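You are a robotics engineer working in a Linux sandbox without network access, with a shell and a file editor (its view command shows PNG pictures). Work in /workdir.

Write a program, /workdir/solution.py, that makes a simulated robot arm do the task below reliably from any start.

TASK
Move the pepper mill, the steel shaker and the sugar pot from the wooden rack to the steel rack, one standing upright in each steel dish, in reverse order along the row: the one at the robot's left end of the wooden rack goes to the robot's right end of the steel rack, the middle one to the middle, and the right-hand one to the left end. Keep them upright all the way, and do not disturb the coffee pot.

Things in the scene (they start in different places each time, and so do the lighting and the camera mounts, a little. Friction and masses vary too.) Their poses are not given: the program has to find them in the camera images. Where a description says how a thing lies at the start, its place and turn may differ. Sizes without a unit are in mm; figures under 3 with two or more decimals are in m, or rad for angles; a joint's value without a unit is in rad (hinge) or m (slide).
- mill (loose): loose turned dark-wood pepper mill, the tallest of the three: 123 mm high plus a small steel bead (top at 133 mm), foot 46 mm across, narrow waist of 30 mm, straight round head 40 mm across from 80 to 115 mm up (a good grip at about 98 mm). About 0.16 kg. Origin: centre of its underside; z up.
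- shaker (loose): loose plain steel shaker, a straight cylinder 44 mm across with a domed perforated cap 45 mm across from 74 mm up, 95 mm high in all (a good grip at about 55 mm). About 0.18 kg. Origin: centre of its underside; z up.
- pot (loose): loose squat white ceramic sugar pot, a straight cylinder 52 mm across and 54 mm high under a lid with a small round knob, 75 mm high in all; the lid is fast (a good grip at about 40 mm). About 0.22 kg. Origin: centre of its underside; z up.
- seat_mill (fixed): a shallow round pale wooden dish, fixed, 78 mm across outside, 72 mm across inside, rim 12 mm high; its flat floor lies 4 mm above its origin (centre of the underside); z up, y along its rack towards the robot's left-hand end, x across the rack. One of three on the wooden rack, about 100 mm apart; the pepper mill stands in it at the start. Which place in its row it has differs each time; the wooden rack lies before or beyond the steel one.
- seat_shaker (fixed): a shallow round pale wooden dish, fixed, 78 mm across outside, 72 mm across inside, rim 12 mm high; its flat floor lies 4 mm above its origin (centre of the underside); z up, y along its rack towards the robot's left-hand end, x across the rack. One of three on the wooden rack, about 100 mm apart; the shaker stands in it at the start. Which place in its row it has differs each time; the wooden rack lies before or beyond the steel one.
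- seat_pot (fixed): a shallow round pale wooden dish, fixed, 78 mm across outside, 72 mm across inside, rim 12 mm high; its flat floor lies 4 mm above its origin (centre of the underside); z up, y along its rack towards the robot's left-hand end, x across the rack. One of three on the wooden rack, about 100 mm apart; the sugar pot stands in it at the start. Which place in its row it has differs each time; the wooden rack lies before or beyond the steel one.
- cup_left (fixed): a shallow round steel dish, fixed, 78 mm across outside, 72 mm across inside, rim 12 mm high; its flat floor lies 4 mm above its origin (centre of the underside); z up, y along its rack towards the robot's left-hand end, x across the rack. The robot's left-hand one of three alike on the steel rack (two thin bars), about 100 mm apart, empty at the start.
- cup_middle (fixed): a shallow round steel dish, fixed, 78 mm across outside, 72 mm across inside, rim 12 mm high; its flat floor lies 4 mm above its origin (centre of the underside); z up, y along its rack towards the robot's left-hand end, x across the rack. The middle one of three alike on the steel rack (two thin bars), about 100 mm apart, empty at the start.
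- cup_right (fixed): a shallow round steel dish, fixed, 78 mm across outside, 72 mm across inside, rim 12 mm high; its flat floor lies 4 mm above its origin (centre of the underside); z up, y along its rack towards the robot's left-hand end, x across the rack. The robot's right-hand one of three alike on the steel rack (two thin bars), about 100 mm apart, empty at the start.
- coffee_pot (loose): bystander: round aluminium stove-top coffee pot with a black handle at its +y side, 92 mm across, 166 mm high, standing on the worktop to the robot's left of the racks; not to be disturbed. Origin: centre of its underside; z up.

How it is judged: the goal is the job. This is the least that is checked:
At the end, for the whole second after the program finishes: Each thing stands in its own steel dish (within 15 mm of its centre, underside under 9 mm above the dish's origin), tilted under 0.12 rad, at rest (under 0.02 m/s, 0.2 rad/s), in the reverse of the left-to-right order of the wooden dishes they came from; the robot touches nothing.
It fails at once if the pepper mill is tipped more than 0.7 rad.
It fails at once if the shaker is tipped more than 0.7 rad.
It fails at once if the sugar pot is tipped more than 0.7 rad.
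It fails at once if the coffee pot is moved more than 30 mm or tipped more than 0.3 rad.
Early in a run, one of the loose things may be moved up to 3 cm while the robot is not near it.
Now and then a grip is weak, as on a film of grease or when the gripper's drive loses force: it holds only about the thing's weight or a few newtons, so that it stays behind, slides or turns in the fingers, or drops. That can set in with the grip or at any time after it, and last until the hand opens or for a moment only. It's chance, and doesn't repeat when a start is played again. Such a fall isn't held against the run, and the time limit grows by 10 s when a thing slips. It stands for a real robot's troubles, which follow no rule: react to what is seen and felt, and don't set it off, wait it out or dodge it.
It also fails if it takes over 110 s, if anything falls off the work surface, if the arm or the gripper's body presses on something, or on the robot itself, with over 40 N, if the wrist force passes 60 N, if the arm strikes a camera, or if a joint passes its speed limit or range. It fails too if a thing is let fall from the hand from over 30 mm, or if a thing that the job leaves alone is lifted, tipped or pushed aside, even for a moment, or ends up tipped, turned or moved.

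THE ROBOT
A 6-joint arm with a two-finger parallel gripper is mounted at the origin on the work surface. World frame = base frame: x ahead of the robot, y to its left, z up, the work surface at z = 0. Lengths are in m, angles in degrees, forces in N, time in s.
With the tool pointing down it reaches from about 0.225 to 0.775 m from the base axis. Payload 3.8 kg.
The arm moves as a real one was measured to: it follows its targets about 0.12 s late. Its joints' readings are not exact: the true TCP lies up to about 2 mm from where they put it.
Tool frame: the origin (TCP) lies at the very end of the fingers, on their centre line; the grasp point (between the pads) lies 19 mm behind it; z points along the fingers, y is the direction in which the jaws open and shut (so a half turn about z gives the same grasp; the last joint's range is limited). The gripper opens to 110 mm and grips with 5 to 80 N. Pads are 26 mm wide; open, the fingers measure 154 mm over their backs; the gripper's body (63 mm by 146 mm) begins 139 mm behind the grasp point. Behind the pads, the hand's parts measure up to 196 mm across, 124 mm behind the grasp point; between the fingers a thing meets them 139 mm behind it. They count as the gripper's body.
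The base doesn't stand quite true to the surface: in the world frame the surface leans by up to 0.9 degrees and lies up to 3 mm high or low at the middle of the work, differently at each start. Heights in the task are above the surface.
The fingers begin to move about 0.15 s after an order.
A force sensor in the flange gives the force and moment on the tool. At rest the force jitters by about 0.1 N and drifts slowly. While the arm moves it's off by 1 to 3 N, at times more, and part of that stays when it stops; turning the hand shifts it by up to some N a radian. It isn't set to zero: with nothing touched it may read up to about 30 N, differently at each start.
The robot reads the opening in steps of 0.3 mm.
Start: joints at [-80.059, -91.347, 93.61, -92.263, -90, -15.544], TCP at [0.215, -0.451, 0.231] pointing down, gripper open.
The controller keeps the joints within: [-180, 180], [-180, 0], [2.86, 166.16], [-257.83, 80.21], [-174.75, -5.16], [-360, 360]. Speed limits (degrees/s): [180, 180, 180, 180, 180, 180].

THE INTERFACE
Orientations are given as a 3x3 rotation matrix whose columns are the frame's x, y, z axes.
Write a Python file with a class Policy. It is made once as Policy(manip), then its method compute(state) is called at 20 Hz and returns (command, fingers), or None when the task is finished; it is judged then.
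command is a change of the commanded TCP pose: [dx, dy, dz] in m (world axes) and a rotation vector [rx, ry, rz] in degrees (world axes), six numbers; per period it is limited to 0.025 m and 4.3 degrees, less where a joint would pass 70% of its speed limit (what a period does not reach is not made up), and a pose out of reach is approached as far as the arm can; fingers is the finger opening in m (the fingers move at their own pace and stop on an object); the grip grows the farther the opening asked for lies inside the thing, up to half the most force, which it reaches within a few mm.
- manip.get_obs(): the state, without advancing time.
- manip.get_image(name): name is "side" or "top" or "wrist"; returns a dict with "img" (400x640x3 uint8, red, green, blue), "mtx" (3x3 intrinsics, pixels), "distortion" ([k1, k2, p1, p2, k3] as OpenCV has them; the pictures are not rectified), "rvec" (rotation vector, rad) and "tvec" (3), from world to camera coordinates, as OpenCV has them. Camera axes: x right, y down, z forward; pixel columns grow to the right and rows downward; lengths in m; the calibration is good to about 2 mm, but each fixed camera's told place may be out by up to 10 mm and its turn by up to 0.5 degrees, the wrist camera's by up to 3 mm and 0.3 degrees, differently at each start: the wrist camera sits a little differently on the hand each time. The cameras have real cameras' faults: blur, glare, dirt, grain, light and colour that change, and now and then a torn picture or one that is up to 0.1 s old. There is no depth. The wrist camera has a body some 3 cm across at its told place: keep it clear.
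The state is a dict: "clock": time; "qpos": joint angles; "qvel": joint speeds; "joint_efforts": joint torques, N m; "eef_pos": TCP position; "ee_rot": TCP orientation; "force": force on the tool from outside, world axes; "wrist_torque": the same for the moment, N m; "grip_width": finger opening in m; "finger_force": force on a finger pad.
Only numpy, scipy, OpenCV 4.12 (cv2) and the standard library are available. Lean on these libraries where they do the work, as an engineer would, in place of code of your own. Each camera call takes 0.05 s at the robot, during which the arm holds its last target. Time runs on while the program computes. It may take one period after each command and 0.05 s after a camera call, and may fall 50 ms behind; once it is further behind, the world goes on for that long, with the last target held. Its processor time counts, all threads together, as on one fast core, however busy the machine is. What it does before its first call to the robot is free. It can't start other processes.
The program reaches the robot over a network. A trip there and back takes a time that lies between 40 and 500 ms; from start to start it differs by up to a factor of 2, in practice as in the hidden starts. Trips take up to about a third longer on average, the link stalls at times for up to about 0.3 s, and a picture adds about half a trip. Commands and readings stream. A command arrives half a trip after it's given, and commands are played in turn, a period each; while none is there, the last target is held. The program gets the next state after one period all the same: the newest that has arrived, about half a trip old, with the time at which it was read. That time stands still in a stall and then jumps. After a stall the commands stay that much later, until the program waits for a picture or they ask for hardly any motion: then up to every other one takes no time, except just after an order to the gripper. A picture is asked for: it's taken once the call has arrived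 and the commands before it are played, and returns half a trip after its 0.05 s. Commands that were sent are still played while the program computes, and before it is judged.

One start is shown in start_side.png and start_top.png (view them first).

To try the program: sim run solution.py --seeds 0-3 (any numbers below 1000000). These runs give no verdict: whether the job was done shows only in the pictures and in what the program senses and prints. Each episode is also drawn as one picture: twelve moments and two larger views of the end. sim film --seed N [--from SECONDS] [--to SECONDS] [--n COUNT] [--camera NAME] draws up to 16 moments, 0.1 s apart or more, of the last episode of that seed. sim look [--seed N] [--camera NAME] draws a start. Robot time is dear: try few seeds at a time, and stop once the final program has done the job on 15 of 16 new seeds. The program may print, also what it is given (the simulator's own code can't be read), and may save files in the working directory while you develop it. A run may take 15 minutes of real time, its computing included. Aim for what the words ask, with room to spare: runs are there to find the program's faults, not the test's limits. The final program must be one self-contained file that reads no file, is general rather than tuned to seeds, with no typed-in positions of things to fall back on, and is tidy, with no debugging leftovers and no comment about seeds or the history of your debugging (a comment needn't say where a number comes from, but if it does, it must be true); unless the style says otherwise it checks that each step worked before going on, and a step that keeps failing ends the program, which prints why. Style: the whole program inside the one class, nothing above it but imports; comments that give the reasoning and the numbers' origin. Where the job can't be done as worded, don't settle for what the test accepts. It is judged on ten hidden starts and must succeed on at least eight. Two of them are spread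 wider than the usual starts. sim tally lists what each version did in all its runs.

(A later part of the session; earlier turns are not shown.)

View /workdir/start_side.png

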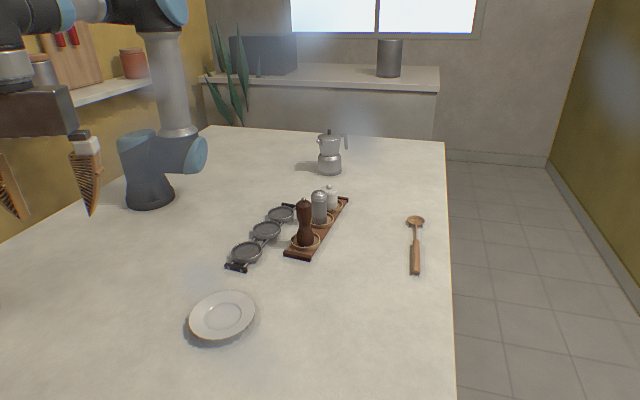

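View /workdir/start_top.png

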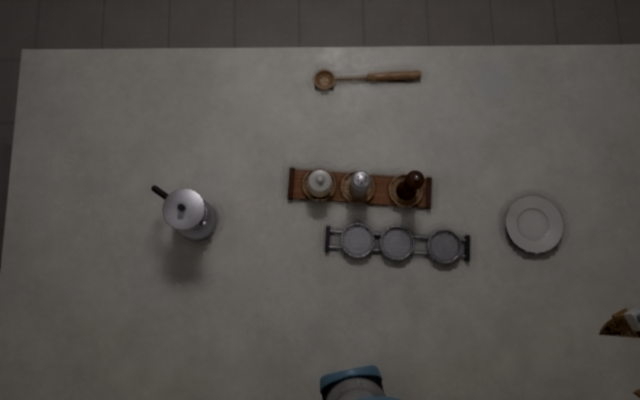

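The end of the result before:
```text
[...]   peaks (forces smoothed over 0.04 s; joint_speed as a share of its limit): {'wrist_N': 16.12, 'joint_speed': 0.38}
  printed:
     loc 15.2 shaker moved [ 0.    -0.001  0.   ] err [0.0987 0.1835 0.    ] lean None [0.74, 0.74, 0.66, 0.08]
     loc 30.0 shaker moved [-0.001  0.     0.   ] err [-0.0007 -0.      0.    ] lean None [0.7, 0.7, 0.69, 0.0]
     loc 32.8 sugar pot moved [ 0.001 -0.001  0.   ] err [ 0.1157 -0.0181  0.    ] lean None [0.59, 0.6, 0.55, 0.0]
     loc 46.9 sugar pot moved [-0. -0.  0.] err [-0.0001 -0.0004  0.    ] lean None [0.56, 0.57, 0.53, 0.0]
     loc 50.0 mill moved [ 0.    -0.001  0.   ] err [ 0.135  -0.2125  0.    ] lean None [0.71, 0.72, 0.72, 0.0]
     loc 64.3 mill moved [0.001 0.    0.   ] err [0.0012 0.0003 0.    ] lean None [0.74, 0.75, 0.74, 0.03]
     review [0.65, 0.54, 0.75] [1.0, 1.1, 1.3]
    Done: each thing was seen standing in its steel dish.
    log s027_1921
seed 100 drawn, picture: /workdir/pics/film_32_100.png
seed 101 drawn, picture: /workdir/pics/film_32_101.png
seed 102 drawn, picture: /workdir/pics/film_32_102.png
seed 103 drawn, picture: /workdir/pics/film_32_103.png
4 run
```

```bash
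cd /workdir; sed -n 1,420p solution.py; awk 'length>120' solution.py
```

```bash
cd /workdir; cat solution.py devtail.py inj.py > devi.py; sim run devi.py --seeds 40-42 | cut -c1-170
```

```text
import itertools
from types import SimpleNamespace

import cv2
import numpy as np
from scipy import ndimage
from scipy.spatial.transform import Rotation


class Policy:
    """Moves the mill, the shaker and the sugar pot to the steel rack, in reverse order.

    Seeing: everything here is round, so it is found as level circles of known size and height in
    wrist pictures taken from several places. Only the wrist camera is used: it is the nearest and
    best calibrated, and its error is much the same at pick and place, so it largely cancels.

    Moving: a thing is gripped from above and carried just over the dish rims, round the others
    rather than over them, so that if it slips it falls little and is still between the fingers.

    The job is a generator that yields one (command, fingers) per period. Units: m, s, N.
    The place of a thing is the centre of its underside, that of a dish the centre of its floor.
    """

    class Stop(Exception):
        """The job cannot go on; the message says why."""

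    # Sizes and grip heights are the task's. "marks" are the circles that show from above, as
    # (kind, radius, height, weight), measured in wrist pictures; the last one is the topmost.
    KINDS = {
        "mill": dict(radius=0.023, width=0.040, height=0.133, grip=0.098,
                     marks=(("edge", 0.0193, 0.114, 0.65), ("edge", 0.0048, 0.129, 0.35))),
        "shaker": dict(radius=0.0225, width=0.045, height=0.095, grip=0.055,
                       marks=(("edge", 0.0225, 0.080, 0.25), ("edge", 0.018, 0.091, 0.25),
                              ("holes", 0.009, 0.094, 0.5))),
        "sugar pot": dict(radius=0.026, width=0.052, height=0.075, grip=0.040,
                          marks=(("edge", 0.025, 0.060, 0.7), ("edge", 0.0055, 0.069, 0.3))),
    }
    DISH_MARKS = (("edge", 0.0375, 0.008, 1.0),)
    COFFEE_MARKS = (("edge", 0.043, 0.142, 0.5), ("edge", 0.0065, 0.162, 0.5))  # lid and knob
    DISH_INNER, DISH_OUTER, RIM = 0.036, 0.039, 0.008  # radii, and the rim's height over the floor
    FLOOR = 0.014       # dish floors above the worktop on either rack, measured in pictures

    PERIOD = 0.05
    PAD = 0.019         # from the TCP back to the grasp point
    OPEN = 0.110        # fingers fully open, out of the camera's way
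    PLAY = 0.028        # opening beyond a thing's width when the fingers pass down beside it
    FIRM = 34.0         # a sound grip reads a steady 40 N on the pads, weak ones read 10 to 20 N
    HOVER = 0.195       # finger tips clear the 166 mm coffee pot even on a high, leaning worktop
    HIGH = 0.270        # from this TCP height a whole rack fits in a picture
    LIFT = 0.019        # 8 mm rim, up to 6 mm for the worktop's lean over a carry, 5 mm to spare
    SLIPPED = 0.004     # a thing that has sunk this far in the hand has used up most of the spare
    LOST = 0.050        # the sag given to a thing whose top is no longer seen between the fingers
    # Tool down, jaws across the racks, camera on the right-hand side, away from the coffee pot.
    DOWN = np.array([[0.0, 1, 0], [1, 0, 0], [0, 0, -1]])
    UP = np.array([0.0, 0, 1])

    def __init__(self, manip):
        self.manip = manip
        self.state = None
        self.job = self.run()

    def compute(self, state):
        self.state = state
        return next(self.job, None)

    # ------------------------------------------------------------------------------- the job

    def run(self):
        self.pos = np.array(self.state["eef_pos"], float)  # the commanded pose
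        self.rot = np.array(self.state["ee_rot"], float)
        self.fingers = self.OPEN
        try:
            yield from self.survey()
            for thing in self.things:
                yield from self.deliver(thing)
            yield from self.review()
            print("Done: each thing was seen standing in its steel dish.")
        except self.Stop as reason:
            print("Stopped:", reason)

    def survey(self):
        """Sweeps the camera over the worktop within reach ahead of the robot, and reads the scene."""
        # A view is about 0.25 m long in y, so 0.11 m steps show each spot at least twice; the
        # zigzag in x moves the fingers off what they hid in the view before.
        stations = np.linspace(-0.22, 0.44, 7)
        for sweep in range(2):
            views = []
            for k, y in enumerate(stations[::-1] if sweep else stations):
                views.append((yield from self.look_from((0.54 + 0.03 * (-1) ** (k + sweep), y), self.HIGH)))
            if self.find_racks(views) and self.find_things(views):
                self.find_coffee_pot(views)
                return
        raise self.Stop("two sweeps did not show both racks and the three things")

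    def deliver(self, thing):
        """Looks and transfers in turn until the thing is seen standing in its dish."""
        yield from self.locate(thing)
        for _ in range(5):
            if self.is_home(thing):
                return
            trouble = yield from self.transfer(thing)
            if trouble:
                print(f"{self.state['clock']:.1f} s, {thing.name}: {trouble}")
            yield from self.release(thing)
            yield from self.locate(thing)
        if not self.is_home(thing):
            raise self.Stop(f"five tries did not put the {thing.name} in its dish")

    def is_home(self, thing):
        # 15 mm is allowed; 9 mm leaves room for the camera's error.
        return thing.lean is None and np.linalg.norm(thing.at - thing.cup) < 0.009

    def review(self):
        """Checks that no later transfer has upset a thing that was already in place."""
        if self.state["clock"] > 100:  # each was seen in place, and the 110 s are nearly over
            return
        views = []
        for dy in (0.11, 0.03):
            views.append((yield from self.look_from(self.things[1].cup[:2] + (0, dy), self.HIGH)))
        for thing in self.things:
            thing.at, score = self.fit(views, thing.marks, thing.cup, 0.02, [self.level])
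            if score < 0.42 or not self.is_home(thing):
                yield from self.deliver(thing)

    def locate(self, thing):
        """Finds the thing afresh from close by; it may have been moved, or have slipped."""
        near = [(0, 0.07), (0, 0)]  # the camera over the thing, then the hand over it
        if np.linalg.norm(self.pos[:2] - thing.at[:2]) < 0.02:
            near.reverse()
        for spots, reach in ((near, 0.04), ([(0.04, 0.10), (-0.04, 0.04), (0, -0.02)], 0.11)):
            views = []
            for spot in spots:
                views.append((yield from self.look_from(thing.at[:2] + spot, self.HOVER)))
            # It may stand on the worktop, in a dish or on a rim.
            heights = self.level + np.array([-self.FLOOR, 0, self.RIM])
            at, _ = self.fit(views, thing.marks, thing.at, reach, heights)
            at, score = self.fit(views, thing.marks, at, 0.006, at[2] + np.arange(-0.006, 0.007, 0.002))
            # The thing itself scores 0.55 to 0.8, anything else seldom over 0.45. Less will do
            # right where it is expected, as dirt on the lens takes away contrast.
            enough = 0.40 if np.linalg.norm(at[:2] - thing.at[:2]) < 0.008 else 0.48
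            if any(np.linalg.norm(t.at[:2] - at[:2]) < 0.035 for t in self.others(thing)):
                continue
            set_down_well = thing.let_go and thing.lean is None
            lean = self.see_lean(views, thing, at) if score < 0.55 and not set_down_well else None
            if score > enough or lean is not None:
                break
        else:
            raise self.Stop(f"the {thing.name} is not to be seen standing; it may have fallen over")
        if lean is not None:
            thing.lean = lean
            at[:2] -= lean * (thing.marks[0][2] - thing.grip)  # its axis at the height of the grip
        elif self.in_dish(thing, at):  # the racks' height is known better than two views can tell it
            at, _ = self.fit(views, thing.marks, at, 0.006, [self.level])
        # A slight lean does not show in the marks, but the top swings away from where it was let go.
        if lean is None and thing.let_go and np.linalg.norm(at[:2] - thing.at[:2]) > 0.008:
            thing.lean = at[:2] - thing.at[:2]
        if lean is None and self.clear_of_racks(thing, at):  # nothing there to lean on
            thing.lean = None
        thing.at, thing.let_go = at, False
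        if self.coffee is not None:
            at, score = self.fit(views, self.COFFEE_MARKS, self.coffee, 0.034, self.coffee[2:], 0.002)
            if score > 0.35:
                self.coffee = at

    def transfer(self, thing):
        """One try at taking the thing to its dish. Returns what went wrong, if anything."""
        # The tips stay 6 mm above rim height, in case the thing stands on the worktop by a rack.
        grasp = np.r_[thing.at[:2], max(thing.at[2] + thing.grip - self.PAD, self.level + self.RIM + 0.006)]
        self.fingers = thing.width + self.PLAY
        yield from self.move([(*grasp[:2], self.HOVER)], 0.3, self.choose_turn(thing))
        if not (yield from self.move([grasp], 0.15, guard=self.force_guard(10))):
            return "the hand met something on the way down"
        yield from self.settle()

        self.fingers = thing.width - 0.010  # deep enough for the full 40 N
        yield from self.until(lambda: self.state["finger_force"] > self.FIRM, 1.5)
        view = yield from self.look()
        if not self.grip_is_firm(thing):
            return "the grip is weak or empty"
        # The jaws have centred the thing, so what offset still shows along them is the camera's
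        # own error; the dishes were seen with that same error.
        seen, _ = self.fit([view], thing.marks, thing.at, 0.006, thing.at[2:])
        jaws = self.rot[:, 1]
        hold = SimpleNamespace(offset=thing.at - self.pos + jaws * ((seen - thing.at) @ jaws), sag=0.0)
        hold.patch = self.top_patch(view, thing, self.pos + hold.offset)
        thing.lean = None

        rise = max(self.level - thing.at[2], 0) + self.LIFT
        yield from self.move([grasp + rise * self.UP], 0.06)
        yield from self.measure_sag(thing, hold)
        if hold.sag > self.SLIPPED or not self.grip_is_firm(thing):
            yield from self.lower(grasp[2] + hold.sag, 0.003 + self.grip_is_firm(thing) * hold.sag)
            return "the grip gave way in the lift"

        trouble = None
        if not (yield from self.carry(thing, hold, thing.cup, 0.15)) or hold.sag > self.SLIPPED:
            trouble = "the carry was disturbed"
            yield from self.rescue(thing, hold)
        yield from self.set_down(thing, hold)
        thing.at, thing.let_go = np.r_[(self.pos + hold.offset)[:2], self.level], True
        if hold.sag > self.SLIPPED:  # it may have turned in the fingers, which is along their width
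            thing.lean = self.rot[:2, 0]
        return trouble

    def carry(self, thing, hold, dish, speed):
        """Takes the held thing over a dish; stops and returns False if it bumps or the grip changes."""
        end = (dish - hold.offset)[:2]
        via, gap = self.route(thing, end)
        z = self.pos[2]
        path = [(*via, z), (*end, z)]
        if gap < 0.004:  # no way round: go over everything
            high = z + 0.16
            path = [(*self.pos[:2], high), (*end, high), (*end, z)]
        bumped = self.force_guard(8)  # the reading wanders by up to 5 N while the arm moves
        width, force = self.state["grip_width"], self.state["finger_force"]
        arrived = yield from self.move(path, speed, guard=lambda: (
            bumped() or self.state["finger_force"] < 0.8 * force or abs(self.state["grip_width"] - width) > 0.0015))
        if not arrived:
            # The commands under way run on for some centimetres. If the foot has caught, that
            # tilts the thing, and going back to where the trouble was felt stands it up again.
            yield from self.move([np.r_[self.state["eef_pos"][:2], self.pos[2]]], speed)
        yield from self.measure_sag(thing, hold)
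        return arrived

    def rescue(self, thing, hold):
        """After a disturbed carry, tries to bring the thing over level ground to be set down."""
        for _ in range(2):
            here = self.pos + hold.offset
            unharmed = hold.sag < self.SLIPPED and self.grip_is_firm(thing)
            over_level_ground = self.in_dish(thing, here) or self.clear_of_racks(thing, here)
            if not self.is_hanging(thing, hold) or (over_level_ground and not unharmed):
                return
            # Letting go on the edge of a rack could topple it: raise it clear again and make for a dish.
            short = self.level + self.LIFT - (here[2] - hold.sag)
            if short > self.SLIPPED:
                on_rack = short > self.LIFT - self.RIM - 0.002
                if on_rack and not self.grip_is_firm(thing):
                    yield from self.regrip(thing)
                before = hold.sag
                yield from self.move([self.pos + short * self.UP], 0.04)
                yield from self.measure_sag(thing, hold)
                if hold.sag - before > short / 2:  # it stayed behind
                    return
            free = [d for d in self.dishes if all(np.linalg.norm(d - t.at) > 0.06 for t in self.others(thing))]
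            dish = thing.cup if unharmed else min(free, key=lambda d: np.linalg.norm(d - here))
            if (yield from self.carry(thing, hold, dish, 0.08)):
                return

    def regrip(self, thing):
        """Takes a fresh grip, opening only briefly and a little so that the fingers still hem the thing in."""
        grip, self.fingers = self.fingers, thing.width + 0.004
        yield from self.until(lambda: False, 0.15)
        self.fingers = grip
        yield from self.until(lambda: False, 0.3)

    def set_down(self, thing, hold):
        """Lowers the thing until it touches, unless it is down already."""
        firm = self.grip_is_firm(thing)
        if firm or self.is_hanging(thing, hold):
            ground = self.level - self.FLOOR * self.clear_of_racks(thing, self.pos + hold.offset)
            # The worktop's lean and the arm's error leave the ground uncertain by about 7 mm. A
            # turn in the fingers looks like sag too, so a firm grip feels all the way down.
            yield from self.lower(ground - hold.offset[2] + hold.sag, 0.010 + firm * hold.sag)

    def release(self, thing):
        self.fingers = thing.width + self.PLAY
        if not (yield from self.until(lambda: self.state["grip_width"] > thing.width + self.PLAY / 2, 3.0)):
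            raise self.Stop("the fingers do not open")
        yield from self.move([(*self.pos[:2], self.HOVER)], 0.25)

    def is_held(self, thing):
        # The pads give up to 5 mm; empty fingers close to the 10 mm less that is asked for.
        return -0.008 < self.state["grip_width"] - thing.width < 0.010

    def is_hanging(self, thing, hold):
        """Still in the hand, and not sunk all the way to the worktop."""
        return self.is_held(thing) and hold.sag < self.LIFT + self.FLOOR - 0.006

    def grip_is_firm(self, thing):
        return self.is_held(thing) and self.state["finger_force"] > self.FIRM

    # ------------------------------------------------------------------------------ geometry

    def others(self, thing):
        return [t for t in self.things if t is not thing]

    def in_dish(self, thing, at):
        # The 2 mm are for the camera's error, so that a thing against the wall still counts.
        return np.linalg.norm(self.dishes[:, :2] - at[:2], axis=1).min() < self.DISH_INNER - thing.radius + 0.002

    def clear_of_racks(self, thing, at):
        for left, _, right in self.dishes[:, :2].reshape(2, 3, 2):
            length = np.linalg.norm(left - right)
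            along = (left - right) / length
            # A rack reaches about 70 mm beyond the centres of its end dishes.
            nearest = right + along * np.clip((at[:2] - right) @ along, -0.07, length + 0.07)
            if np.linalg.norm(at[:2] - nearest) < self.DISH_OUTER + thing.radius:
                return False
        return True

    def clearance(self, thing, points, rot, opening):
        """Least gap to anything tall, for the hand round the thing at each of the points (x, y)."""
        # Obstacles as (centre, radius, finger thickness and half width at their height). The
        # fingers thicken by 0.28 mm per mm from the tips (measured in the wrist picture); the
        # coffee pot, with spout and handle, reaches up to the hand's 196 mm by 63 mm parts.
        obstacles = [(t.at, t.radius, 0.004 + 0.28 * max(t.height - thing.grip + self.PAD, 0), 0.013)
                     for t in self.others(thing)]
        if self.coffee is not None:
            obstacles += [(self.coffee, 0.056, 0.043, 0.032), (self.coffee + (0, 0.05, 0), 0.045, 0.043, 0.032)]
        gap = np.full(points.shape[:-1], np.inf)
        for at, radius, thickness, half_width in obstacles:
            apart = np.abs((at[:2] - points) @ rot[:2, :2])
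            to_hand = np.linalg.norm(np.maximum(apart - (half_width, opening / 2 + thickness), 0), axis=-1)
            to_thing = np.linalg.norm(apart, axis=-1) - thing.radius
            gap = np.minimum(gap, np.minimum(to_hand, to_thing) - radius)
        return gap

    def choose_turn(self, thing):
        """The hand's orientation for a whole transfer, with room for the fingers at both ends."""
        # Jaws that close along a lean stand the thing straight; otherwise they go across the racks.
        wanted = 0.0 if thing.lean is None else np.degrees(np.arctan2(thing.lean[1], thing.lean[0]))
        yaws = np.arange(-90, 91, 15)
        rots = [Rotation.from_euler("z", yaw, degrees=True).as_matrix() @ self.DOWN for yaw in yaws]
        ends = np.array([thing.at[:2], thing.cup[:2]])
        gaps = np.array([self.clearance(thing, ends, rot, thing.width + self.PLAY).min() for rot in rots])
        best = np.argmin(np.abs((yaws - wanted + 90) % 180 - 90) - 1e4 * np.minimum(gaps, 0.010))
        if gaps[best] < -0.003:
            raise self.Stop(f"there is no room for the fingers round the {thing.name} or its dish")
        return rots[best]

    def route(self, thing, end):
        """The corner of the shortest two-leg path that keeps 25 mm clear if it can, and its least gap."""
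        start = self.pos[:2]
        grid = np.linspace(-0.2, 0.2, 41)
        vias = (start + end) / 2 + np.stack(np.meshgrid(grid, grid), -1).reshape(-1, 1, 2)
        t = np.linspace(0, 1, 20)[:, None]
        paths = np.concatenate([start + t * (vias - start), vias + t * (end - vias)], 1)
        gaps = self.clearance(thing, paths, self.rot, thing.width).min(1)
        lengths = np.linalg.norm(np.diff(paths, axis=1), axis=2).sum(1)
        best = np.argmin(lengths - 10 * np.minimum(gaps, 0.025))
        return vias[best, 0], gaps[best]

    # -------------------------------------------------------------------------------- motion

    def until(self, condition, seconds):
        """Holds still until the condition is met; returns False if the time runs out first."""
        for _ in range(round(seconds / self.PERIOD)):
            yield np.zeros(6), self.fingers
            if condition():
                return True
        return False

    def settle(self):
        """Waits until the readings, which come late, show the arm at rest at its target."""
        # Under load the arm rests short of its target, so after the longest delay (a trip of
        # 0.5 s, a stall and the arm's lag) being at rest near it will do.
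        for _ in range(2):
            for seconds, tolerance in ((0.9, 0.0005), (1.2, 0.003)):
                if (yield from self.until(lambda: np.linalg.norm(self.state["eef_pos"] - self.pos) < tolerance
                                          and np.abs(self.state["qvel"]).max() < 1.0, seconds)):
                    return
            # Near full reach the controller cuts fast steps short: make up the rest slowly.
            target, rot = self.pos, self.rot
            self.pos, self.rot = np.array(self.state["eef_pos"]), np.array(self.state["ee_rot"])
            yield from self.move([target], 0.05, rot, self.force_guard(10))
        raise self.Stop("the arm does not reach its target")

    def force_guard(self, limit):
        rest = np.array(self.state["force"])  # the sensor is not zeroed, so only changes count
        return lambda: np.linalg.norm(self.state["force"] - rest) > limit

    def move(self, points, speed, rot=None, guard=None):
        """Streams a smooth move through the points; stops and returns False if the guard trips."""
        points = np.vstack([self.pos, *points])
        turn = Rotation.from_matrix((self.rot if rot is None else rot) @ self.rot.T).as_rotvec(degrees=True)
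        along = np.r_[0, np.cumsum(np.linalg.norm(np.diff(points, axis=0), axis=1) + 1e-9)]
        # 0.4 m/s and 3 degrees a period are within the command limits, so the sum of the steps
        # stays the commanded pose.
        count = int(max(along[-1] / (speed * self.PERIOD), np.linalg.norm(turn) / 3)) + 1
        stops = np.linspace(0, along[-1], count + 1)
        path = np.column_stack([np.interp(stops, along, c) for c in points.T])
        steps = np.hstack([np.diff(path, axis=0), np.tile(turn / count, (count, 1))])
        ramp = np.hanning(4 + int(min(speed * 25, 7)))[1:-1]  # eases the start, corners and stop
        for step in np.column_stack([np.convolve(c, ramp / ramp.sum()) for c in steps.T]):
            if guard and guard():
                return False
            self.pos = self.pos + step[:3]
            self.rot = Rotation.from_rotvec(step[3:], degrees=True).as_matrix() @ self.rot
            yield step, self.fingers
        return True

    def lower(self, z, beyond):
        """Lowers the TCP until the held thing touches, expected at z, at most `beyond` further."""
        # Contact builds about 14 N per mm and is reported late. So the command is never let run
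        # far ahead of the reported height: that bounds the force however slow the link is.
        if self.pos[2] > z + 0.05:
            yield from self.move([(*self.pos[:2], z + 0.03)], 0.08, guard=self.force_guard(8))
        rest = self.state["force"][2]
        for _ in range(round(20 / self.PERIOD)):
            if self.state["force"][2] - rest > 4:
                yield from self.move([(*self.pos[:2], self.state["eef_pos"][2])], 0.02)  # unload
                return
            if self.pos[2] <= z - beyond:
                return
            lead = 0.0012 if abs(self.pos[2] - z + 0.003) < 0.007 else 0.0020  # gentlest where contact is due
            step = np.clip(self.pos[2] - self.state["eef_pos"][2] + lead, 0, 0.001)
            self.pos = self.pos - step * self.UP
            yield np.array([0, 0, -step, 0, 0, 0]), self.fingers

    # ---------------------------------------------------------------------- reading the scene

    def find_racks(self, views):
        """Finds two rows of three dishes: self.dishes holds the steel, then the wooden, left to right."""
        score, xy = self.score_map(views, self.DISH_MARKS, np.array([0.54, 0.03, self.FLOOR]), (0.27, 0.46), 0.002)
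        peak = (score == ndimage.maximum_filter(score, 21)) & (score > 0.2)
        found = sorted(zip(score[peak], xy[peak]), key=lambda f: -f[0])[:16]
        rows = []
        for trio in itertools.combinations(sorted(found, key=lambda f: -f[1][1]), 3):
            a, b, c = (f[1] for f in trio)
            spans = np.linalg.norm([b - a, c - b], axis=1)
```

```text
seed 40: ran (92.58 s, 1.32 s of it while the program computed)
  peaks (forces smoothed over 0.04 s; joint_speed as a share of its limit): {'wrist_N': 14.17, 'joint_speed': 0.38}
  printed:
     loc 15.1 sugar pot moved [ 0.001 -0.001  0.   ] err [0.1351 0.1925 0.    ] lean None [0.73, 0.73, 0.73, 0.19]
    18.2 s, sugar pot: the grip is weak or empty
     loc 21.8 sugar pot moved [0.001 0.    0.   ] err [0.1366 0.1925 0.    ] lean None [0.75, 0.76, 0.76, 0.2]
    INJECT sugar pot 26.4583 -14 2
     sag 28.9 0.003 39.998777958589926 0.048326999999999995 [0.5205 0.1102 0.054 ]
     sag 32.1 0.002 39.99879477069044 0.048326999999999995 [ 0.4666 -0.0359  0.054 ]
    34.9 s, sugar pot: the carry was disturbed
     loc 38.5 sugar pot moved [0.001 0.001 0.   ] err [0.0009 0.0008 0.    ] lean None [0.73, 0.74, 0.73, 0.0]
     loc 41.5 shaker moved [ 0.    -0.001  0.   ] err [ 0.1226 -0.0072  0.    ] lean None [0.72, 0.72, 0.72, 0.0]
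    INJECT shaker 45.7917 -13 3
     sag 48.1 0.01 39.88537482177094 0.040049999999999995 [0.4695 0.0604 0.069 ]
    49.9 s, shaker: the carry was disturbed
     loc 53.6 shaker moved [ 0.002 -0.001  0.   ] err [ 0.0022 -0.0005  0.    ] lean [-0.  1.] [0.64, 0.69, 0.67, 0.0]
     route (array([0.4725, 0.0608]), np.float64(0.031451305103079474)) [ 0. -1.]
     loc 70.5 shaker moved [0.    0.005 0.   ] err [0.0004 0.0045 0.    ] lean None [0.68, 0.7, 0.71, 0.0]
     loc 73.5 mill moved [-0.    -0.002  0.   ] err [ 0.1032 -0.1965  0.    ] lean None [0.63, 0.64, 0.63, 0.0]
     loc 88.2 mill moved [-0. -0.  0.] err [-0.0004 -0.0004  0.    ] lean None [0.65, 0.66, 0.66, 0.19]
     review [0.66, 0.69, 0.62] [1.3, 4.9, 1.3]
    Done: each thing was seen standing in its steel dish.
    log s031_1611
seed 41: ran (76.77 s, 1.28 s of it while the program computed)
  peaks (forces smoothed over 0.04 s; joint_speed as a share of its limit): {'wrist_N': 14.25, 'joint_speed': 0.47}
  printed:
     loc 13.6 mill moved [ 0.    -0.001  0.   ] err [-0.1791  0.3569  0.    ] lean None [0.77, 0.78, 0.78, 0.27]
    INJECT mill 17.0917 -5 2
     sag 18.8 0.002 39.980016917379544 0.037113 [0.5391 0.244  0.1153]
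     sag 24.3 0.002 39.980063210696244 0.037113 [ 0.6886 -0.0933  0.1153]
    26.2 s, mill: the carry was disturbed
     loc 29.4 mill moved [-0.     0.001  0.   ] err [-0.      0.0009  0.    ] lean None [0.78, 0.79, 0.78, 0.0]
     loc 32.4 shaker moved [ 0.    -0.001  0.   ] err [-0.1588  0.1426  0.    ] lean None [0.76, 0.76, 0.76, 0.17]
    INJECT shaker 36.1667 -13 2
     sag 38.9 0.01 39.99687058969318 0.040049999999999995 [0.6059 0.1231 0.0723]
    42.7 s, shaker: the carry was disturbed
     loc 46.0 shaker moved [-0.001  0.    -0.01 ] err [-0.0792  0.1046 -0.01  ] lean None [0.77, 0.79, 0.07]
     loc 57.5 shaker moved [-0.001  0.001  0.   ] err [-0.001  0.001  0.   ] lean None [0.7, 0.73, 0.7, 0.0]
     loc 60.1 sugar pot moved [ 0.    -0.001  0.   ] err [-0.1445 -0.0392  0.    ] lean None [0.77, 0.78, 0.77, 0.0]
     loc 72.9 sugar pot moved [-0. -0.  0.] err [-0.0003 -0.0003  0.    ] lean None [0.75, 0.75, 0.75, 0.07]
     review [0.64, 0.72, 0.73] [0.8, 1.7, 0.8]
    Done: each thing was seen standing in its steel dish.
    log s031_3309
seed 42: ran (98.52 s, 1.47 s of it while the program computed)
  peaks (forces smoothed over 0.04 s; joint_speed as a share of its limit): {'wrist_N': 10.05, 'joint_speed': 0.46}
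  printed:
     loc 14.1 mill moved [0.001 0.    0.   ] err [-0.177   0.1048  0.    ] lean None [0.7, 0.7, 0.69, 0.29]
    16.7 s, mill: the grip is weak or empty
     loc 19.9 mill moved [0.001 0.    0.   ] err [-0.1763  0.1049  0.    ] lean None [0.69, 0.7, 0.69, 0.29]
    INJECT mill 23.8583 -16 1000
     sag 26.5 0.05 0.0908631334959864 0.040049999999999995 [0.5528 0.1141 0.1137]
    26.5 s, mill: the carry was disturbed
     loc 29.9 mill moved [ 0.029 -0.012 -0.014] err [-0.051   0.0361 -0.014 ] lean [ 0.0294 -0.012 ] [0.68, 0.69, 0.09]
     route (array([0.6085, 0.0841]), np.float64(0.07268107117684813)) [ 0.9659 -0.2588]
     loc 43.1 mill moved [ 0. -0.  0.] err [ 0.0001 -0.0005  0.    ] lean None [0.73, 0.74, 0.74, 0.0]
     loc 46.0 shaker moved [0.001 0.    0.   ] err [-0.1661 -0.0739  0.    ] lean None [0.72, 0.73, 0.72, 0.0]
    49.0 s, shaker: the grip is weak or empty
     loc 52.4 shaker moved [0. 0. 0.] err [-0.1661 -0.0739  0.    ] lean None [0.71, 0.71, 0.71, 0.0]
    INJECT shaker 56.6333 -8 1000
     sag 59.0 0.033 0.9367372572341992 0.044322 [0.5119 0.1    0.0707]
    59.0 s, shaker: the carry was disturbed
     loc 62.3 shaker moved [ 0.007  0.002 -0.012] err [-0.1068 -0.0483 -0.012 ] lean [0. 1.] [0.69, 0.7, 0.05]
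     route (array([0.573 , 0.1258]), np.float64(0.016186285918166468)) [0.5   0.866]
     loc 76.9 shaker moved [0.001 0.    0.   ] err [0.001  0.0004 0.    ] lean None [0.64, 0.68, 0.65, 0.15]
     loc 79.8 sugar pot moved [ 0.001 -0.001  0.   ] err [-0.1447 -0.2843  0.    ] lean None [0.74, 0.76, 0.76, 0.0]
     route (array([0.5337, 0.1715]), np.float64(0.015033111806376794)) [1. 0.]
     sag 87.3 0.002 39.99989179732211 0.04806 [0.5892 0.234  0.0557]
     route (array([0.6023, 0.2488]), np.float64(0.015048420894294083)) [1. 0.]
     sag 88.6 0.002 39.999861827598124 0.04806 [0.6154 0.2636 0.0557]
    90.8 s, sugar pot: the carry was disturbed
     loc 94.5 sugar pot moved [ 0. -0.  0.] err [ 0.0003 -0.0003  0.    ] lean None [0.74, 0.75, 0.73, 0.36]
     review [0.65, 0.69, 0.67] [0.7, 0.3, 0.7]
    Done: each thing was seen standing in its steel dish.
    log s031_6724
seed 40 drawn, picture: /workdir/pics/film_35_40.png
seed 41 drawn, picture: /workdir/pics/film_35_41.png
seed 42 drawn, picture: /workdir/pics/film_35_42.png
3 run
```

```bash
cd /workdir; python3 - <<'E'
s=open('solution.py').read()
def rep(a,b):
    global s
    assert s.count(a)==1,a
    s=s.replace(a,b)
rep("""            # The worktop's lean and the arm's error leave the ground uncertain by about 7 mm. A
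            # turn in the fingers looks like sag too, so a firm grip feels all the way down.
            yield from self.lower(ground - hold.offset[2] + hold.sag, 0.010 + firm * hold.sag)
""","""            # 8 mm beyond covers the worktop's lean and the arm's error, and keeps the finger tips
            # above the rim. A turn in the fingers looks like sag, so a firm grip feels all the way.
            yield from self.lower(ground - hold.offset[2] + hold.sag, 0.008 + firm * hold.sag)
""")
rep("""        yield from self.until(lambda: False, 0.15)
        self.fingers = grip
        yield from self.until(lambda: False, 0.3)
""","""        yield from self.wait(0.15)
        self.fingers = grip
        yield from self.wait(0.3)
""")
rep("""    def until(self""","""    def wait(self, seconds):
        for _ in range(round(seconds / self.PERIOD)):
            yield np.zeros(6), self.fingers

    def until(self""")
rep("""            yield np.zeros(6), self.fingers
            if condition():""","""            yield from self.wait(self.PERIOD)
            if condition():""")
rep("tilts the thing, and going back to where the trouble was felt stands it up again.","tilts the thing; going back to where the trouble was felt takes the tilt out.")
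rep("show each spot at least twice","show most spots twice or more")
rep("""            yield from self.review()
            print("Done: each thing was seen standing in its steel dish.")
""","""            yield from self.review()
            print("Done: each thing was seen standing in its steel dish.")
            for thing in self.things:
                print(f"  {thing.name}: {np.linalg.norm(thing.at - thing.cup) * 1000:.0f} mm from the centre")
""")
open('solution.py','w').write(s)
E
sim run solution.py --seeds 200-203
```

```text
seed 200: ran (64.11 s, 1.28 s of it while the program computed)
  peaks (forces smoothed over 0.04 s; joint_speed as a share of its limit): {'wrist_N': 9.68, 'joint_speed': 0.37}
  printed:
    Done: each thing was seen standing in its steel dish.
      sugar pot: 2 mm from the centre
      shaker: 0 mm from the centre
      mill: 2 mm from the centre
seed 201: ran (83.08 s, 1.44 s of it while the program computed)
  peaks (forces smoothed over 0.04 s; joint_speed as a share of its limit): {'wrist_N': 9.33, 'joint_speed': 0.41}
  printed:
    43.1 s, mill: the grip gave way in the lift
    Done: each thing was seen standing in its steel dish.
      shaker: 2 mm from the centre
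      mill: 1 mm from the centre
      sugar pot: 1 mm from the centre
seed 202: ran (68.22 s, 1.32 s of it while the program computed)
  peaks (forces smoothed over 0.04 s; joint_speed as a share of its limit): {'wrist_N': 10.75, 'joint_speed': 0.39}
  printed:
    Done: each thing was seen standing in its steel dish.
      mill: 0 mm from the centre
      shaker: 1 mm from the centre
      sugar pot: 1 mm from the centre
seed 203: ran (69.17 s, 1.33 s of it while the program computed)
  peaks (forces smoothed over 0.04 s; joint_speed as a share of its limit): {'wrist_N': 11.19, 'joint_speed': 0.42}
  printed:
    31.2 s, sugar pot: the grip is weak or empty
    Done: each thing was seen standing in its steel dish.
      mill: 1 mm from the centre
      sugar pot: 1 mm from the centre
      shaker: 0 mm from the centre
seed 200 drawn, picture: /workdir/pics/film_39_200.png
seed 201 drawn, picture: /workdir/pics/film_39_201.png
seed 202 drawn, picture: /workdir/pics/film_39_202.png
seed 203 drawn, picture: /workdir/pics/film_39_203.png
4 run
```

View /workdir/pics/film_39_201.png

```bash
cd /workdir; sim run solution.py --seeds 204-209
```

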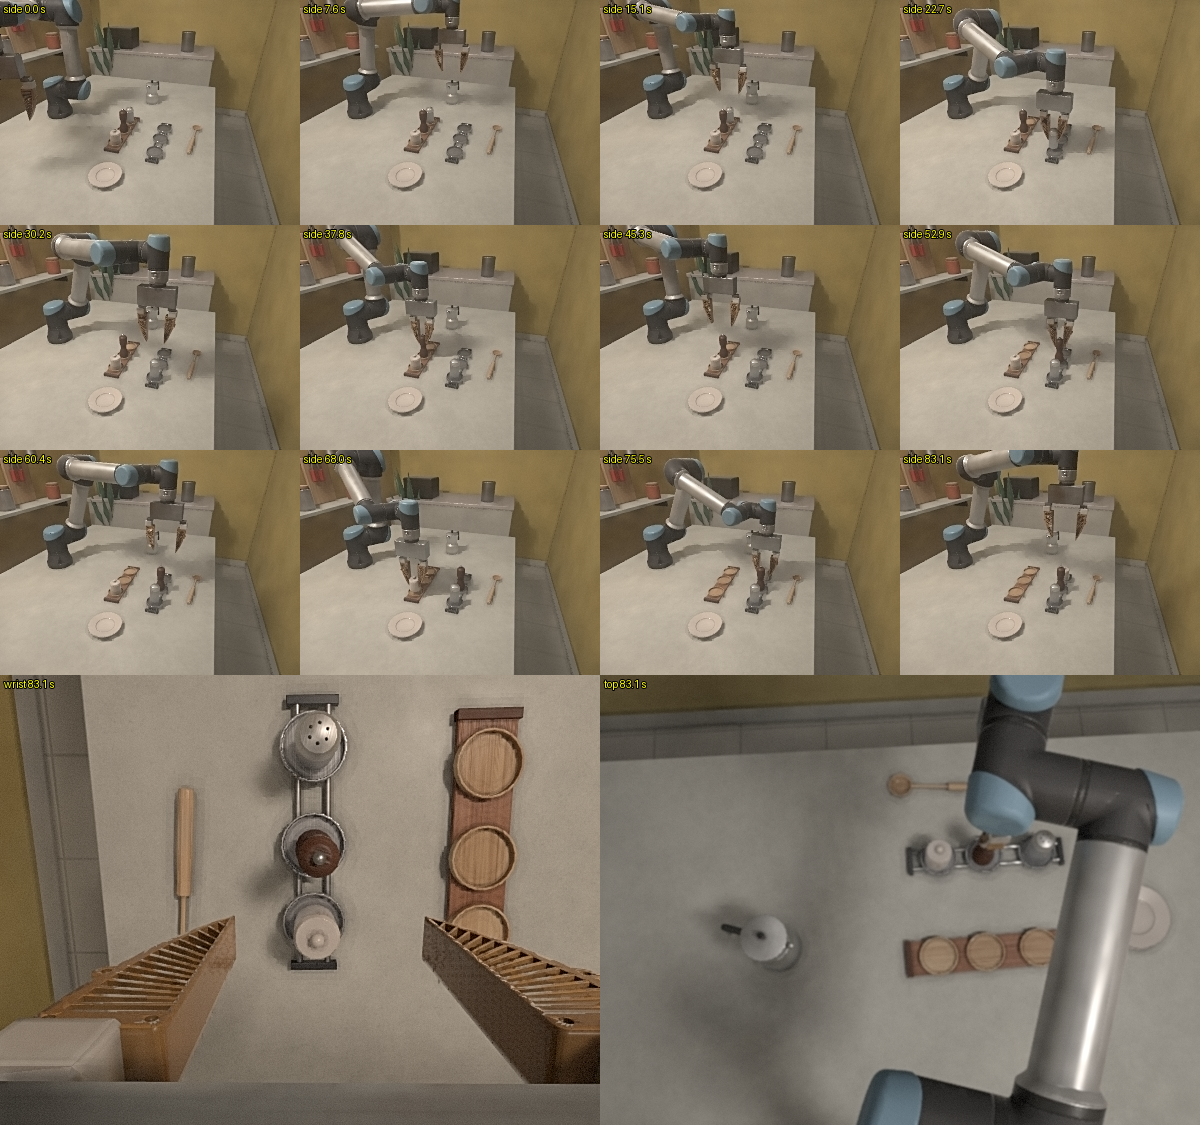

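```text
seed 204: ran (70.2 s, 1.26 s of it while the program computed)
  peaks (forces smoothed over 0.04 s; joint_speed as a share of its limit): {'wrist_N': 10.07, 'joint_speed': 0.38}
  printed:
    Done: each thing was seen standing in its steel dish.
      shaker: 1 mm from the centre
      sugar pot: 1 mm from the centre
      mill: 1 mm from the centre
seed 205: ran (61.84 s, 1.21 s of it while the program computed)
  peaks (forces smoothed over 0.04 s; joint_speed as a share of its limit): {'wrist_N': 10.02, 'joint_speed': 0.39}
  printed:
    Done: each thing was seen standing in its steel dish.
      sugar pot: 1 mm from the centre
      mill: 1 mm from the centre
      shaker: 1 mm from the centre
seed 206: ran (65.78 s, 1.16 s of it while the program computed)
  peaks (forces smoothed over 0.04 s; joint_speed as a share of its limit): {'wrist_N': 9.94, 'joint_speed': 0.44}
  printed:
    Done: each thing was seen standing in its steel dish.
      sugar pot: 2 mm from the centre
      shaker: 1 mm from the centre
      mill: 1 mm from the centre
seed 207: ran (69.23 s, 1.24 s of it while the program computed)
  peaks (forces smoothed over 0.04 s; joint_speed as a share of its limit): {'wrist_N': 10.81, 'joint_speed': 0.44}
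  printed:
    Done: each thing was seen standing in its steel dish.
      mill: 0 mm from the centre
      shaker: 1 mm from the centre
      sugar pot: 2 mm from the centre
seed 208: ran (72.96 s, 1.29 s of it while the program computed)
  peaks (forces smoothed over 0.04 s; joint_speed as a share of its limit): {'wrist_N': 9.02, 'joint_speed': 0.38}
  printed:
    35.5 s, shaker: the grip is weak or empty
    Done: each thing was seen standing in its steel dish.
      sugar pot: 1 mm from the centre
      shaker: 1 mm from the centre
      mill: 1 mm from the centre
seed 209: ran (60.83 s, 1.3 s of it while the program computed)
  peaks (forces smoothed over 0.04 s; joint_speed as a share of its limit): {'wrist_N': 15.34, 'joint_speed': 0.38}
  printed:
    Done: each thing was seen standing in its steel dish.
      sugar pot: 0 mm from the centre
      mill: 0 mm from the centre
      shaker: 1 mm from the centre
seed 204 drawn, picture: /workdir/pics/film_45_204.png
seed 205 drawn, picture: /workdir/pics/film_45_205.png
seed 206 drawn, picture: /workdir/pics/film_45_206.png
seed 207 drawn, picture: /workdir/pics/film_45_207.png
seed 208 drawn, picture: /workdir/pics/film_45_208.png
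seed 209 drawn, picture: /workdir/pics/film_45_209.png
6 run
```

```bash
cd /workdir; sim run solution.py --seeds 210-215; python3 - <<'E'
import cv2,glob,numpy as np
T=[]
for s in range(200,216):
    im=cv2.imread(glob.glob(f'pics/film_*_{s}.png')[0])
    a=cv2.resize(im[65:195,80:230],(280,243));b=cv2.resize(im[515:645,980:1130],(280,243));c=cv2.resize(im[675:1035,130:530],(270,243))
    T.append(cv2.putText(np.hstack([a,b,c]),str(s),(5,22),0,.8,(0,255,0),2))
cv2.imwrite('m.png',np.vstack([np.hstack(T[i:i+2]) for i in range(0,16,2)]))
E
sim tally
```

View /workdir/m.png

```text
seed 210: ran (59.88 s, 1.33 s of it while the program computed)
  peaks (forces smoothed over 0.04 s; joint_speed as a share of its limit): {'wrist_N': 15.69, 'joint_speed': 0.37}
  printed:
    Done: each thing was seen standing in its steel dish.
      shaker: 1 mm from the centre
      mill: 2 mm from the centre
      sugar pot: 1 mm from the centre
seed 211: ran (65.06 s, 1.27 s of it while the program computed)
  peaks (forces smoothed over 0.04 s; joint_speed as a share of its limit): {'wrist_N': 16.46, 'joint_speed': 0.4}
  printed:
    Done: each thing was seen standing in its steel dish.
      shaker: 1 mm from the centre
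      mill: 1 mm from the centre
      sugar pot: 2 mm from the centre
seed 212: ran (68.93 s, 1.27 s of it while the program computed)
  peaks (forces smoothed over 0.04 s; joint_speed as a share of its limit): {'wrist_N': 15.7, 'joint_speed': 0.38}
  printed:
    Done: each thing was seen standing in its steel dish.
      shaker: 1 mm from the centre
      sugar pot: 1 mm from the centre
      mill: 1 mm from the centre
seed 213: ran (72.98 s, 1.26 s of it while the program computed)
  peaks (forces smoothed over 0.04 s; joint_speed as a share of its limit): {'wrist_N': 13.78, 'joint_speed': 0.38}
  printed:
    Done: each thing was seen standing in its steel dish.
      sugar pot: 1 mm from the centre
      mill: 0 mm from the centre
      shaker: 0 mm from the centre
seed 214: ran (60.33 s, 1.26 s of it while the program computed)
  peaks (forces smoothed over 0.04 s; joint_speed as a share of its limit): {'wrist_N': 9.23, 'joint_speed': 0.38}
  printed:
    Done: each thing was seen standing in its steel dish.
      shaker: 2 mm from the centre
      sugar pot: 2 mm from the centre
      mill: 2 mm from the centre
seed 215: ran (65.14 s, 1.23 s of it while the program computed)
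  peaks (forces smoothed over 0.04 s; joint_speed as a share of its limit): {'wrist_N': 11.39, 'joint_speed': 0.43}
  printed:
    Done: each thing was seen standing in its steel dish.
      mill: 1 mm from the centre
      sugar pot: 1 mm from the centre
      shaker: 1 mm from the centre
seed 210 drawn, picture: /workdir/pics/film_51_210.png
seed 211 drawn, picture: /workdir/pics/film_51_211.png
seed 212 drawn, picture: /workdir/pics/film_51_212.png
seed 213 drawn, picture: /workdir/pics/film_51_213.png
seed 214 drawn, picture: /workdir/pics/film_51_214.png
seed 215 drawn, picture: /workdir/pics/film_51_215.png
6 run
version 1, probe.py: 1 runs, on seeds 1; peak wrist force 1 N, highest fall 0 mm, largest shift of a thing to be left alone 0 mm
version 2, probe.py: 5 runs, on seeds 1-3,8,11; peak wrist force 3 N, highest fall 0 mm, largest shift of a thing to be left alone 0 mm
version 3, dev.py: 1 runs, on seeds 3; peak wrist force 32 N, highest fall 0 mm, largest shift of a thing to be left alone 0 mm
version 4, dev.py: 6 runs, on seeds 20-25; peak wrist force 16 N, highest fall 0 mm, largest shift of a thing to be left alone 0 mm
version 5, dev.py: 6 runs, on seeds 30-35; peak wrist force 4 N, highest fall 0 mm, largest shift of a thing to be left alone 0 mm
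version 6, dev.py: 1 runs, on seeds 31; peak wrist force 14 N, highest fall 0 mm, largest shift of a thing to be left alone 0 mm
version 7, devi.py: 4 runs, on seeds 32-35; peak wrist force 14 N, highest fall 0 mm, largest shift of a thing to be left alone 0 mm
version 8, devi.py: 4 runs, on seeds 32-35; peak wrist force 20 N, highest fall 12 mm, largest shift of a thing to be left alone 0 mm
version 9, dev.py: 4 runs, on seeds 100-103; peak wrist force 17 N, highest fall 0 mm, largest shift of a thing to be left alone 0 mm
version 10, devi.py: 3 runs, on seeds 40-42; peak wrist force 14 N, highest fall 0 mm, largest shift of a thing to be left alone 0 mm
version 11, solution.py as it stands: 16 runs, on seeds 200-215; peak wrist force 16 N, highest fall 0 mm, largest shift of a thing to be left alone 0 mm
```

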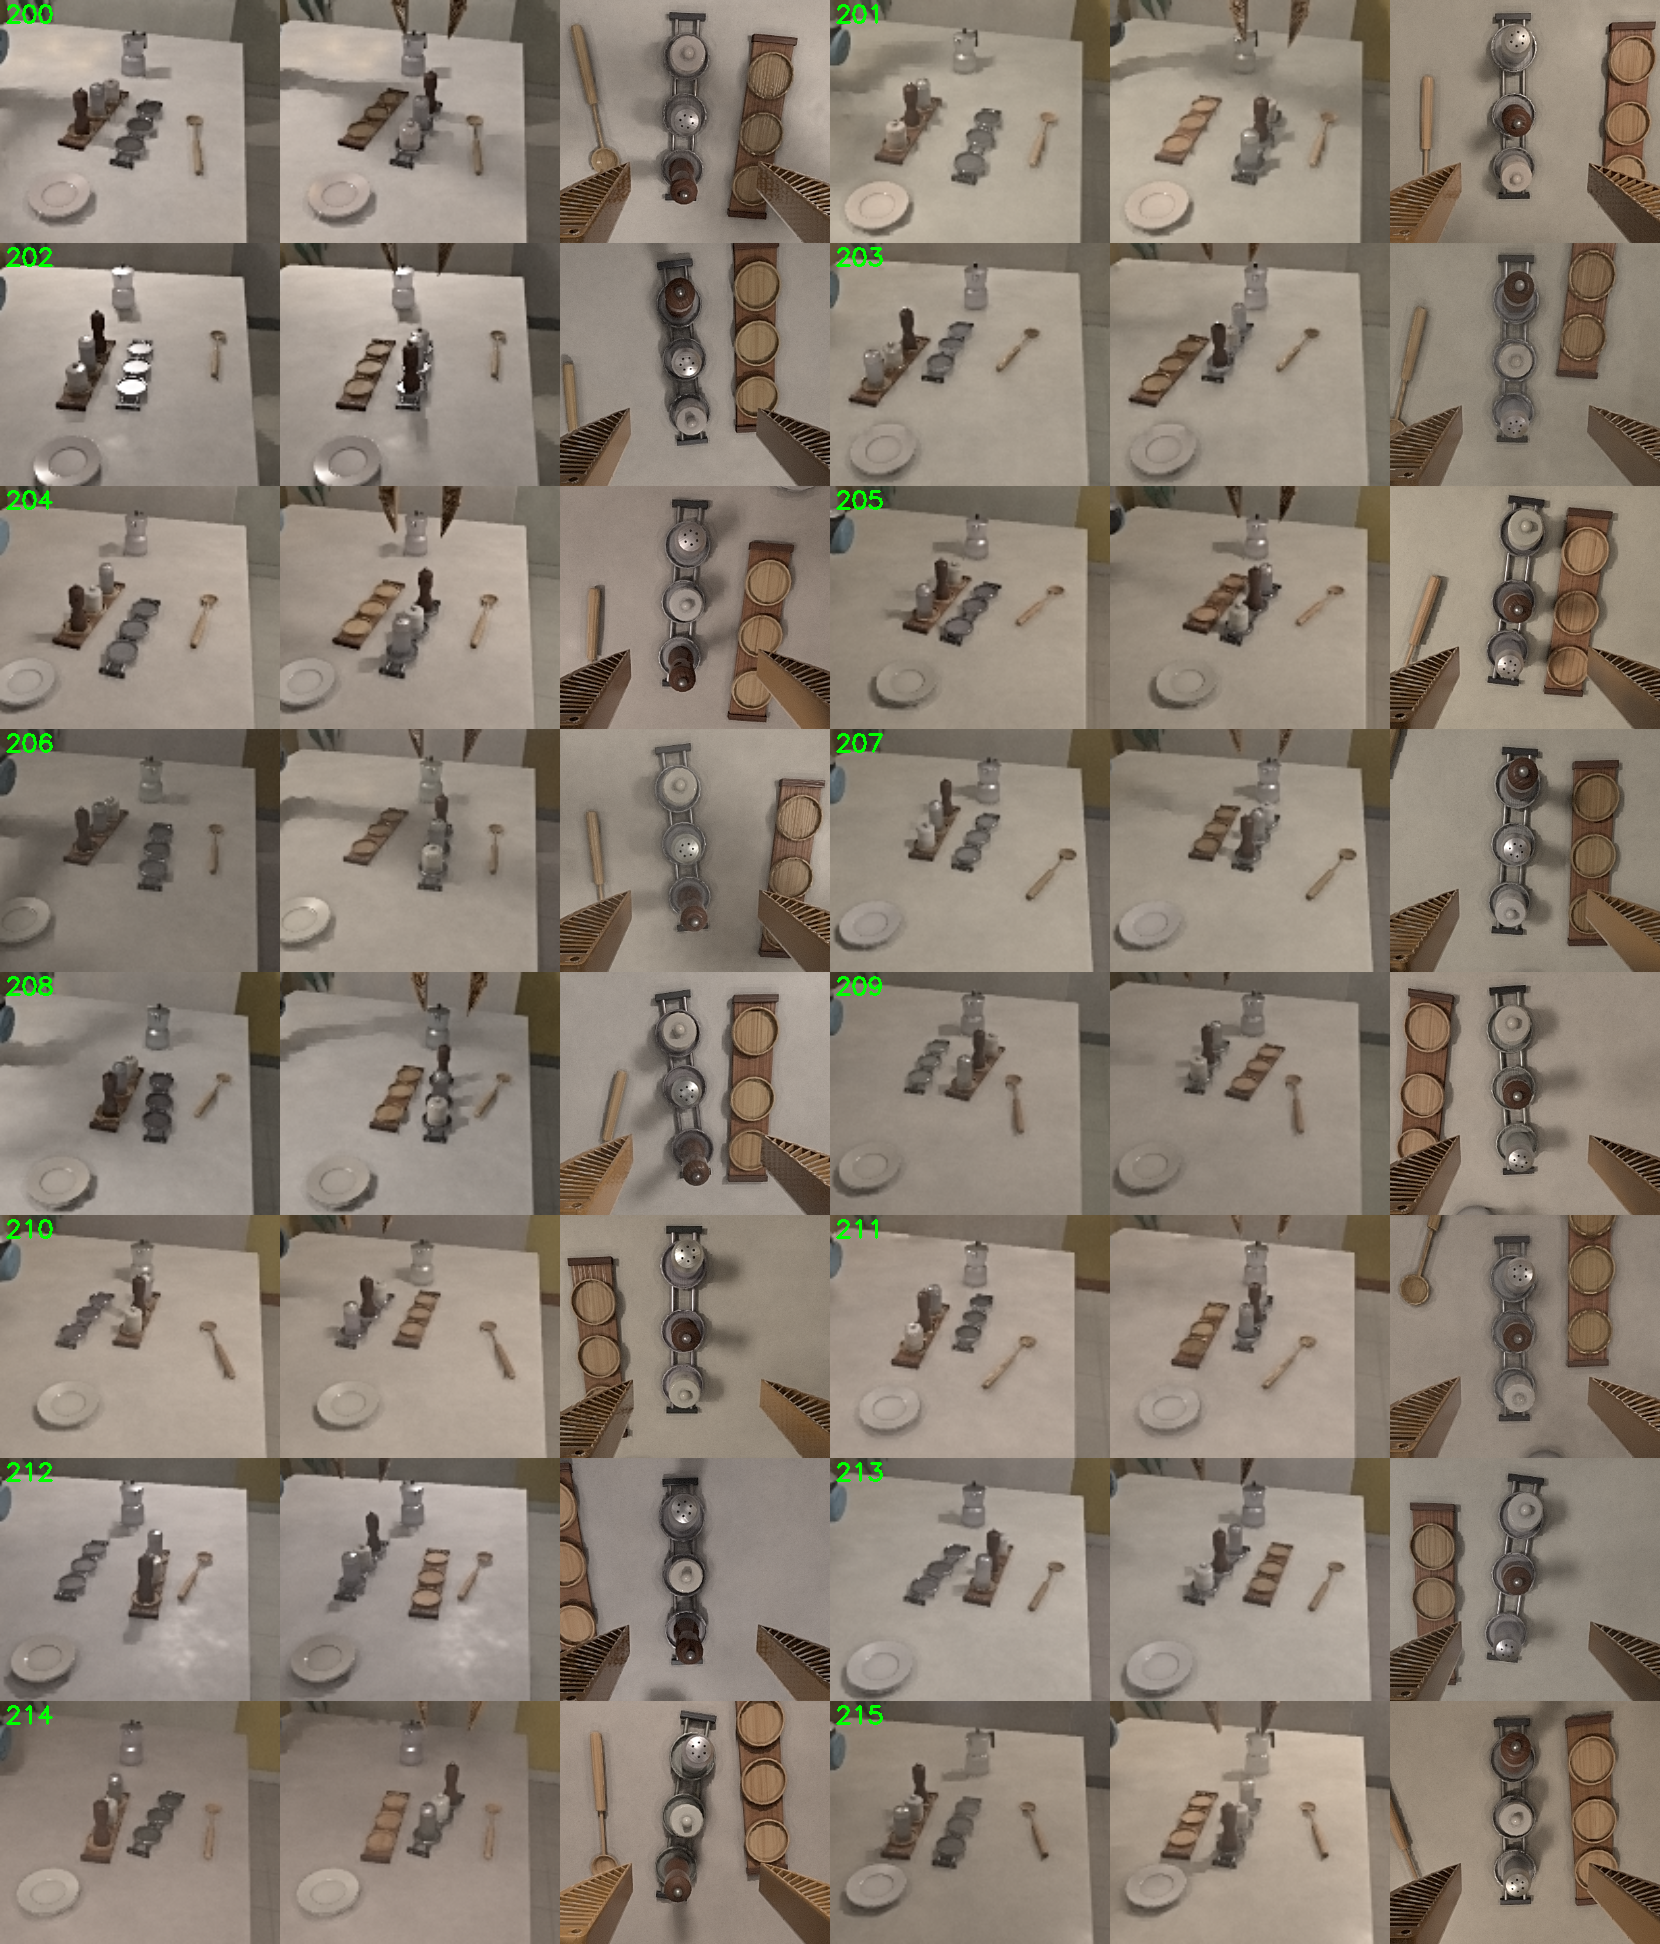

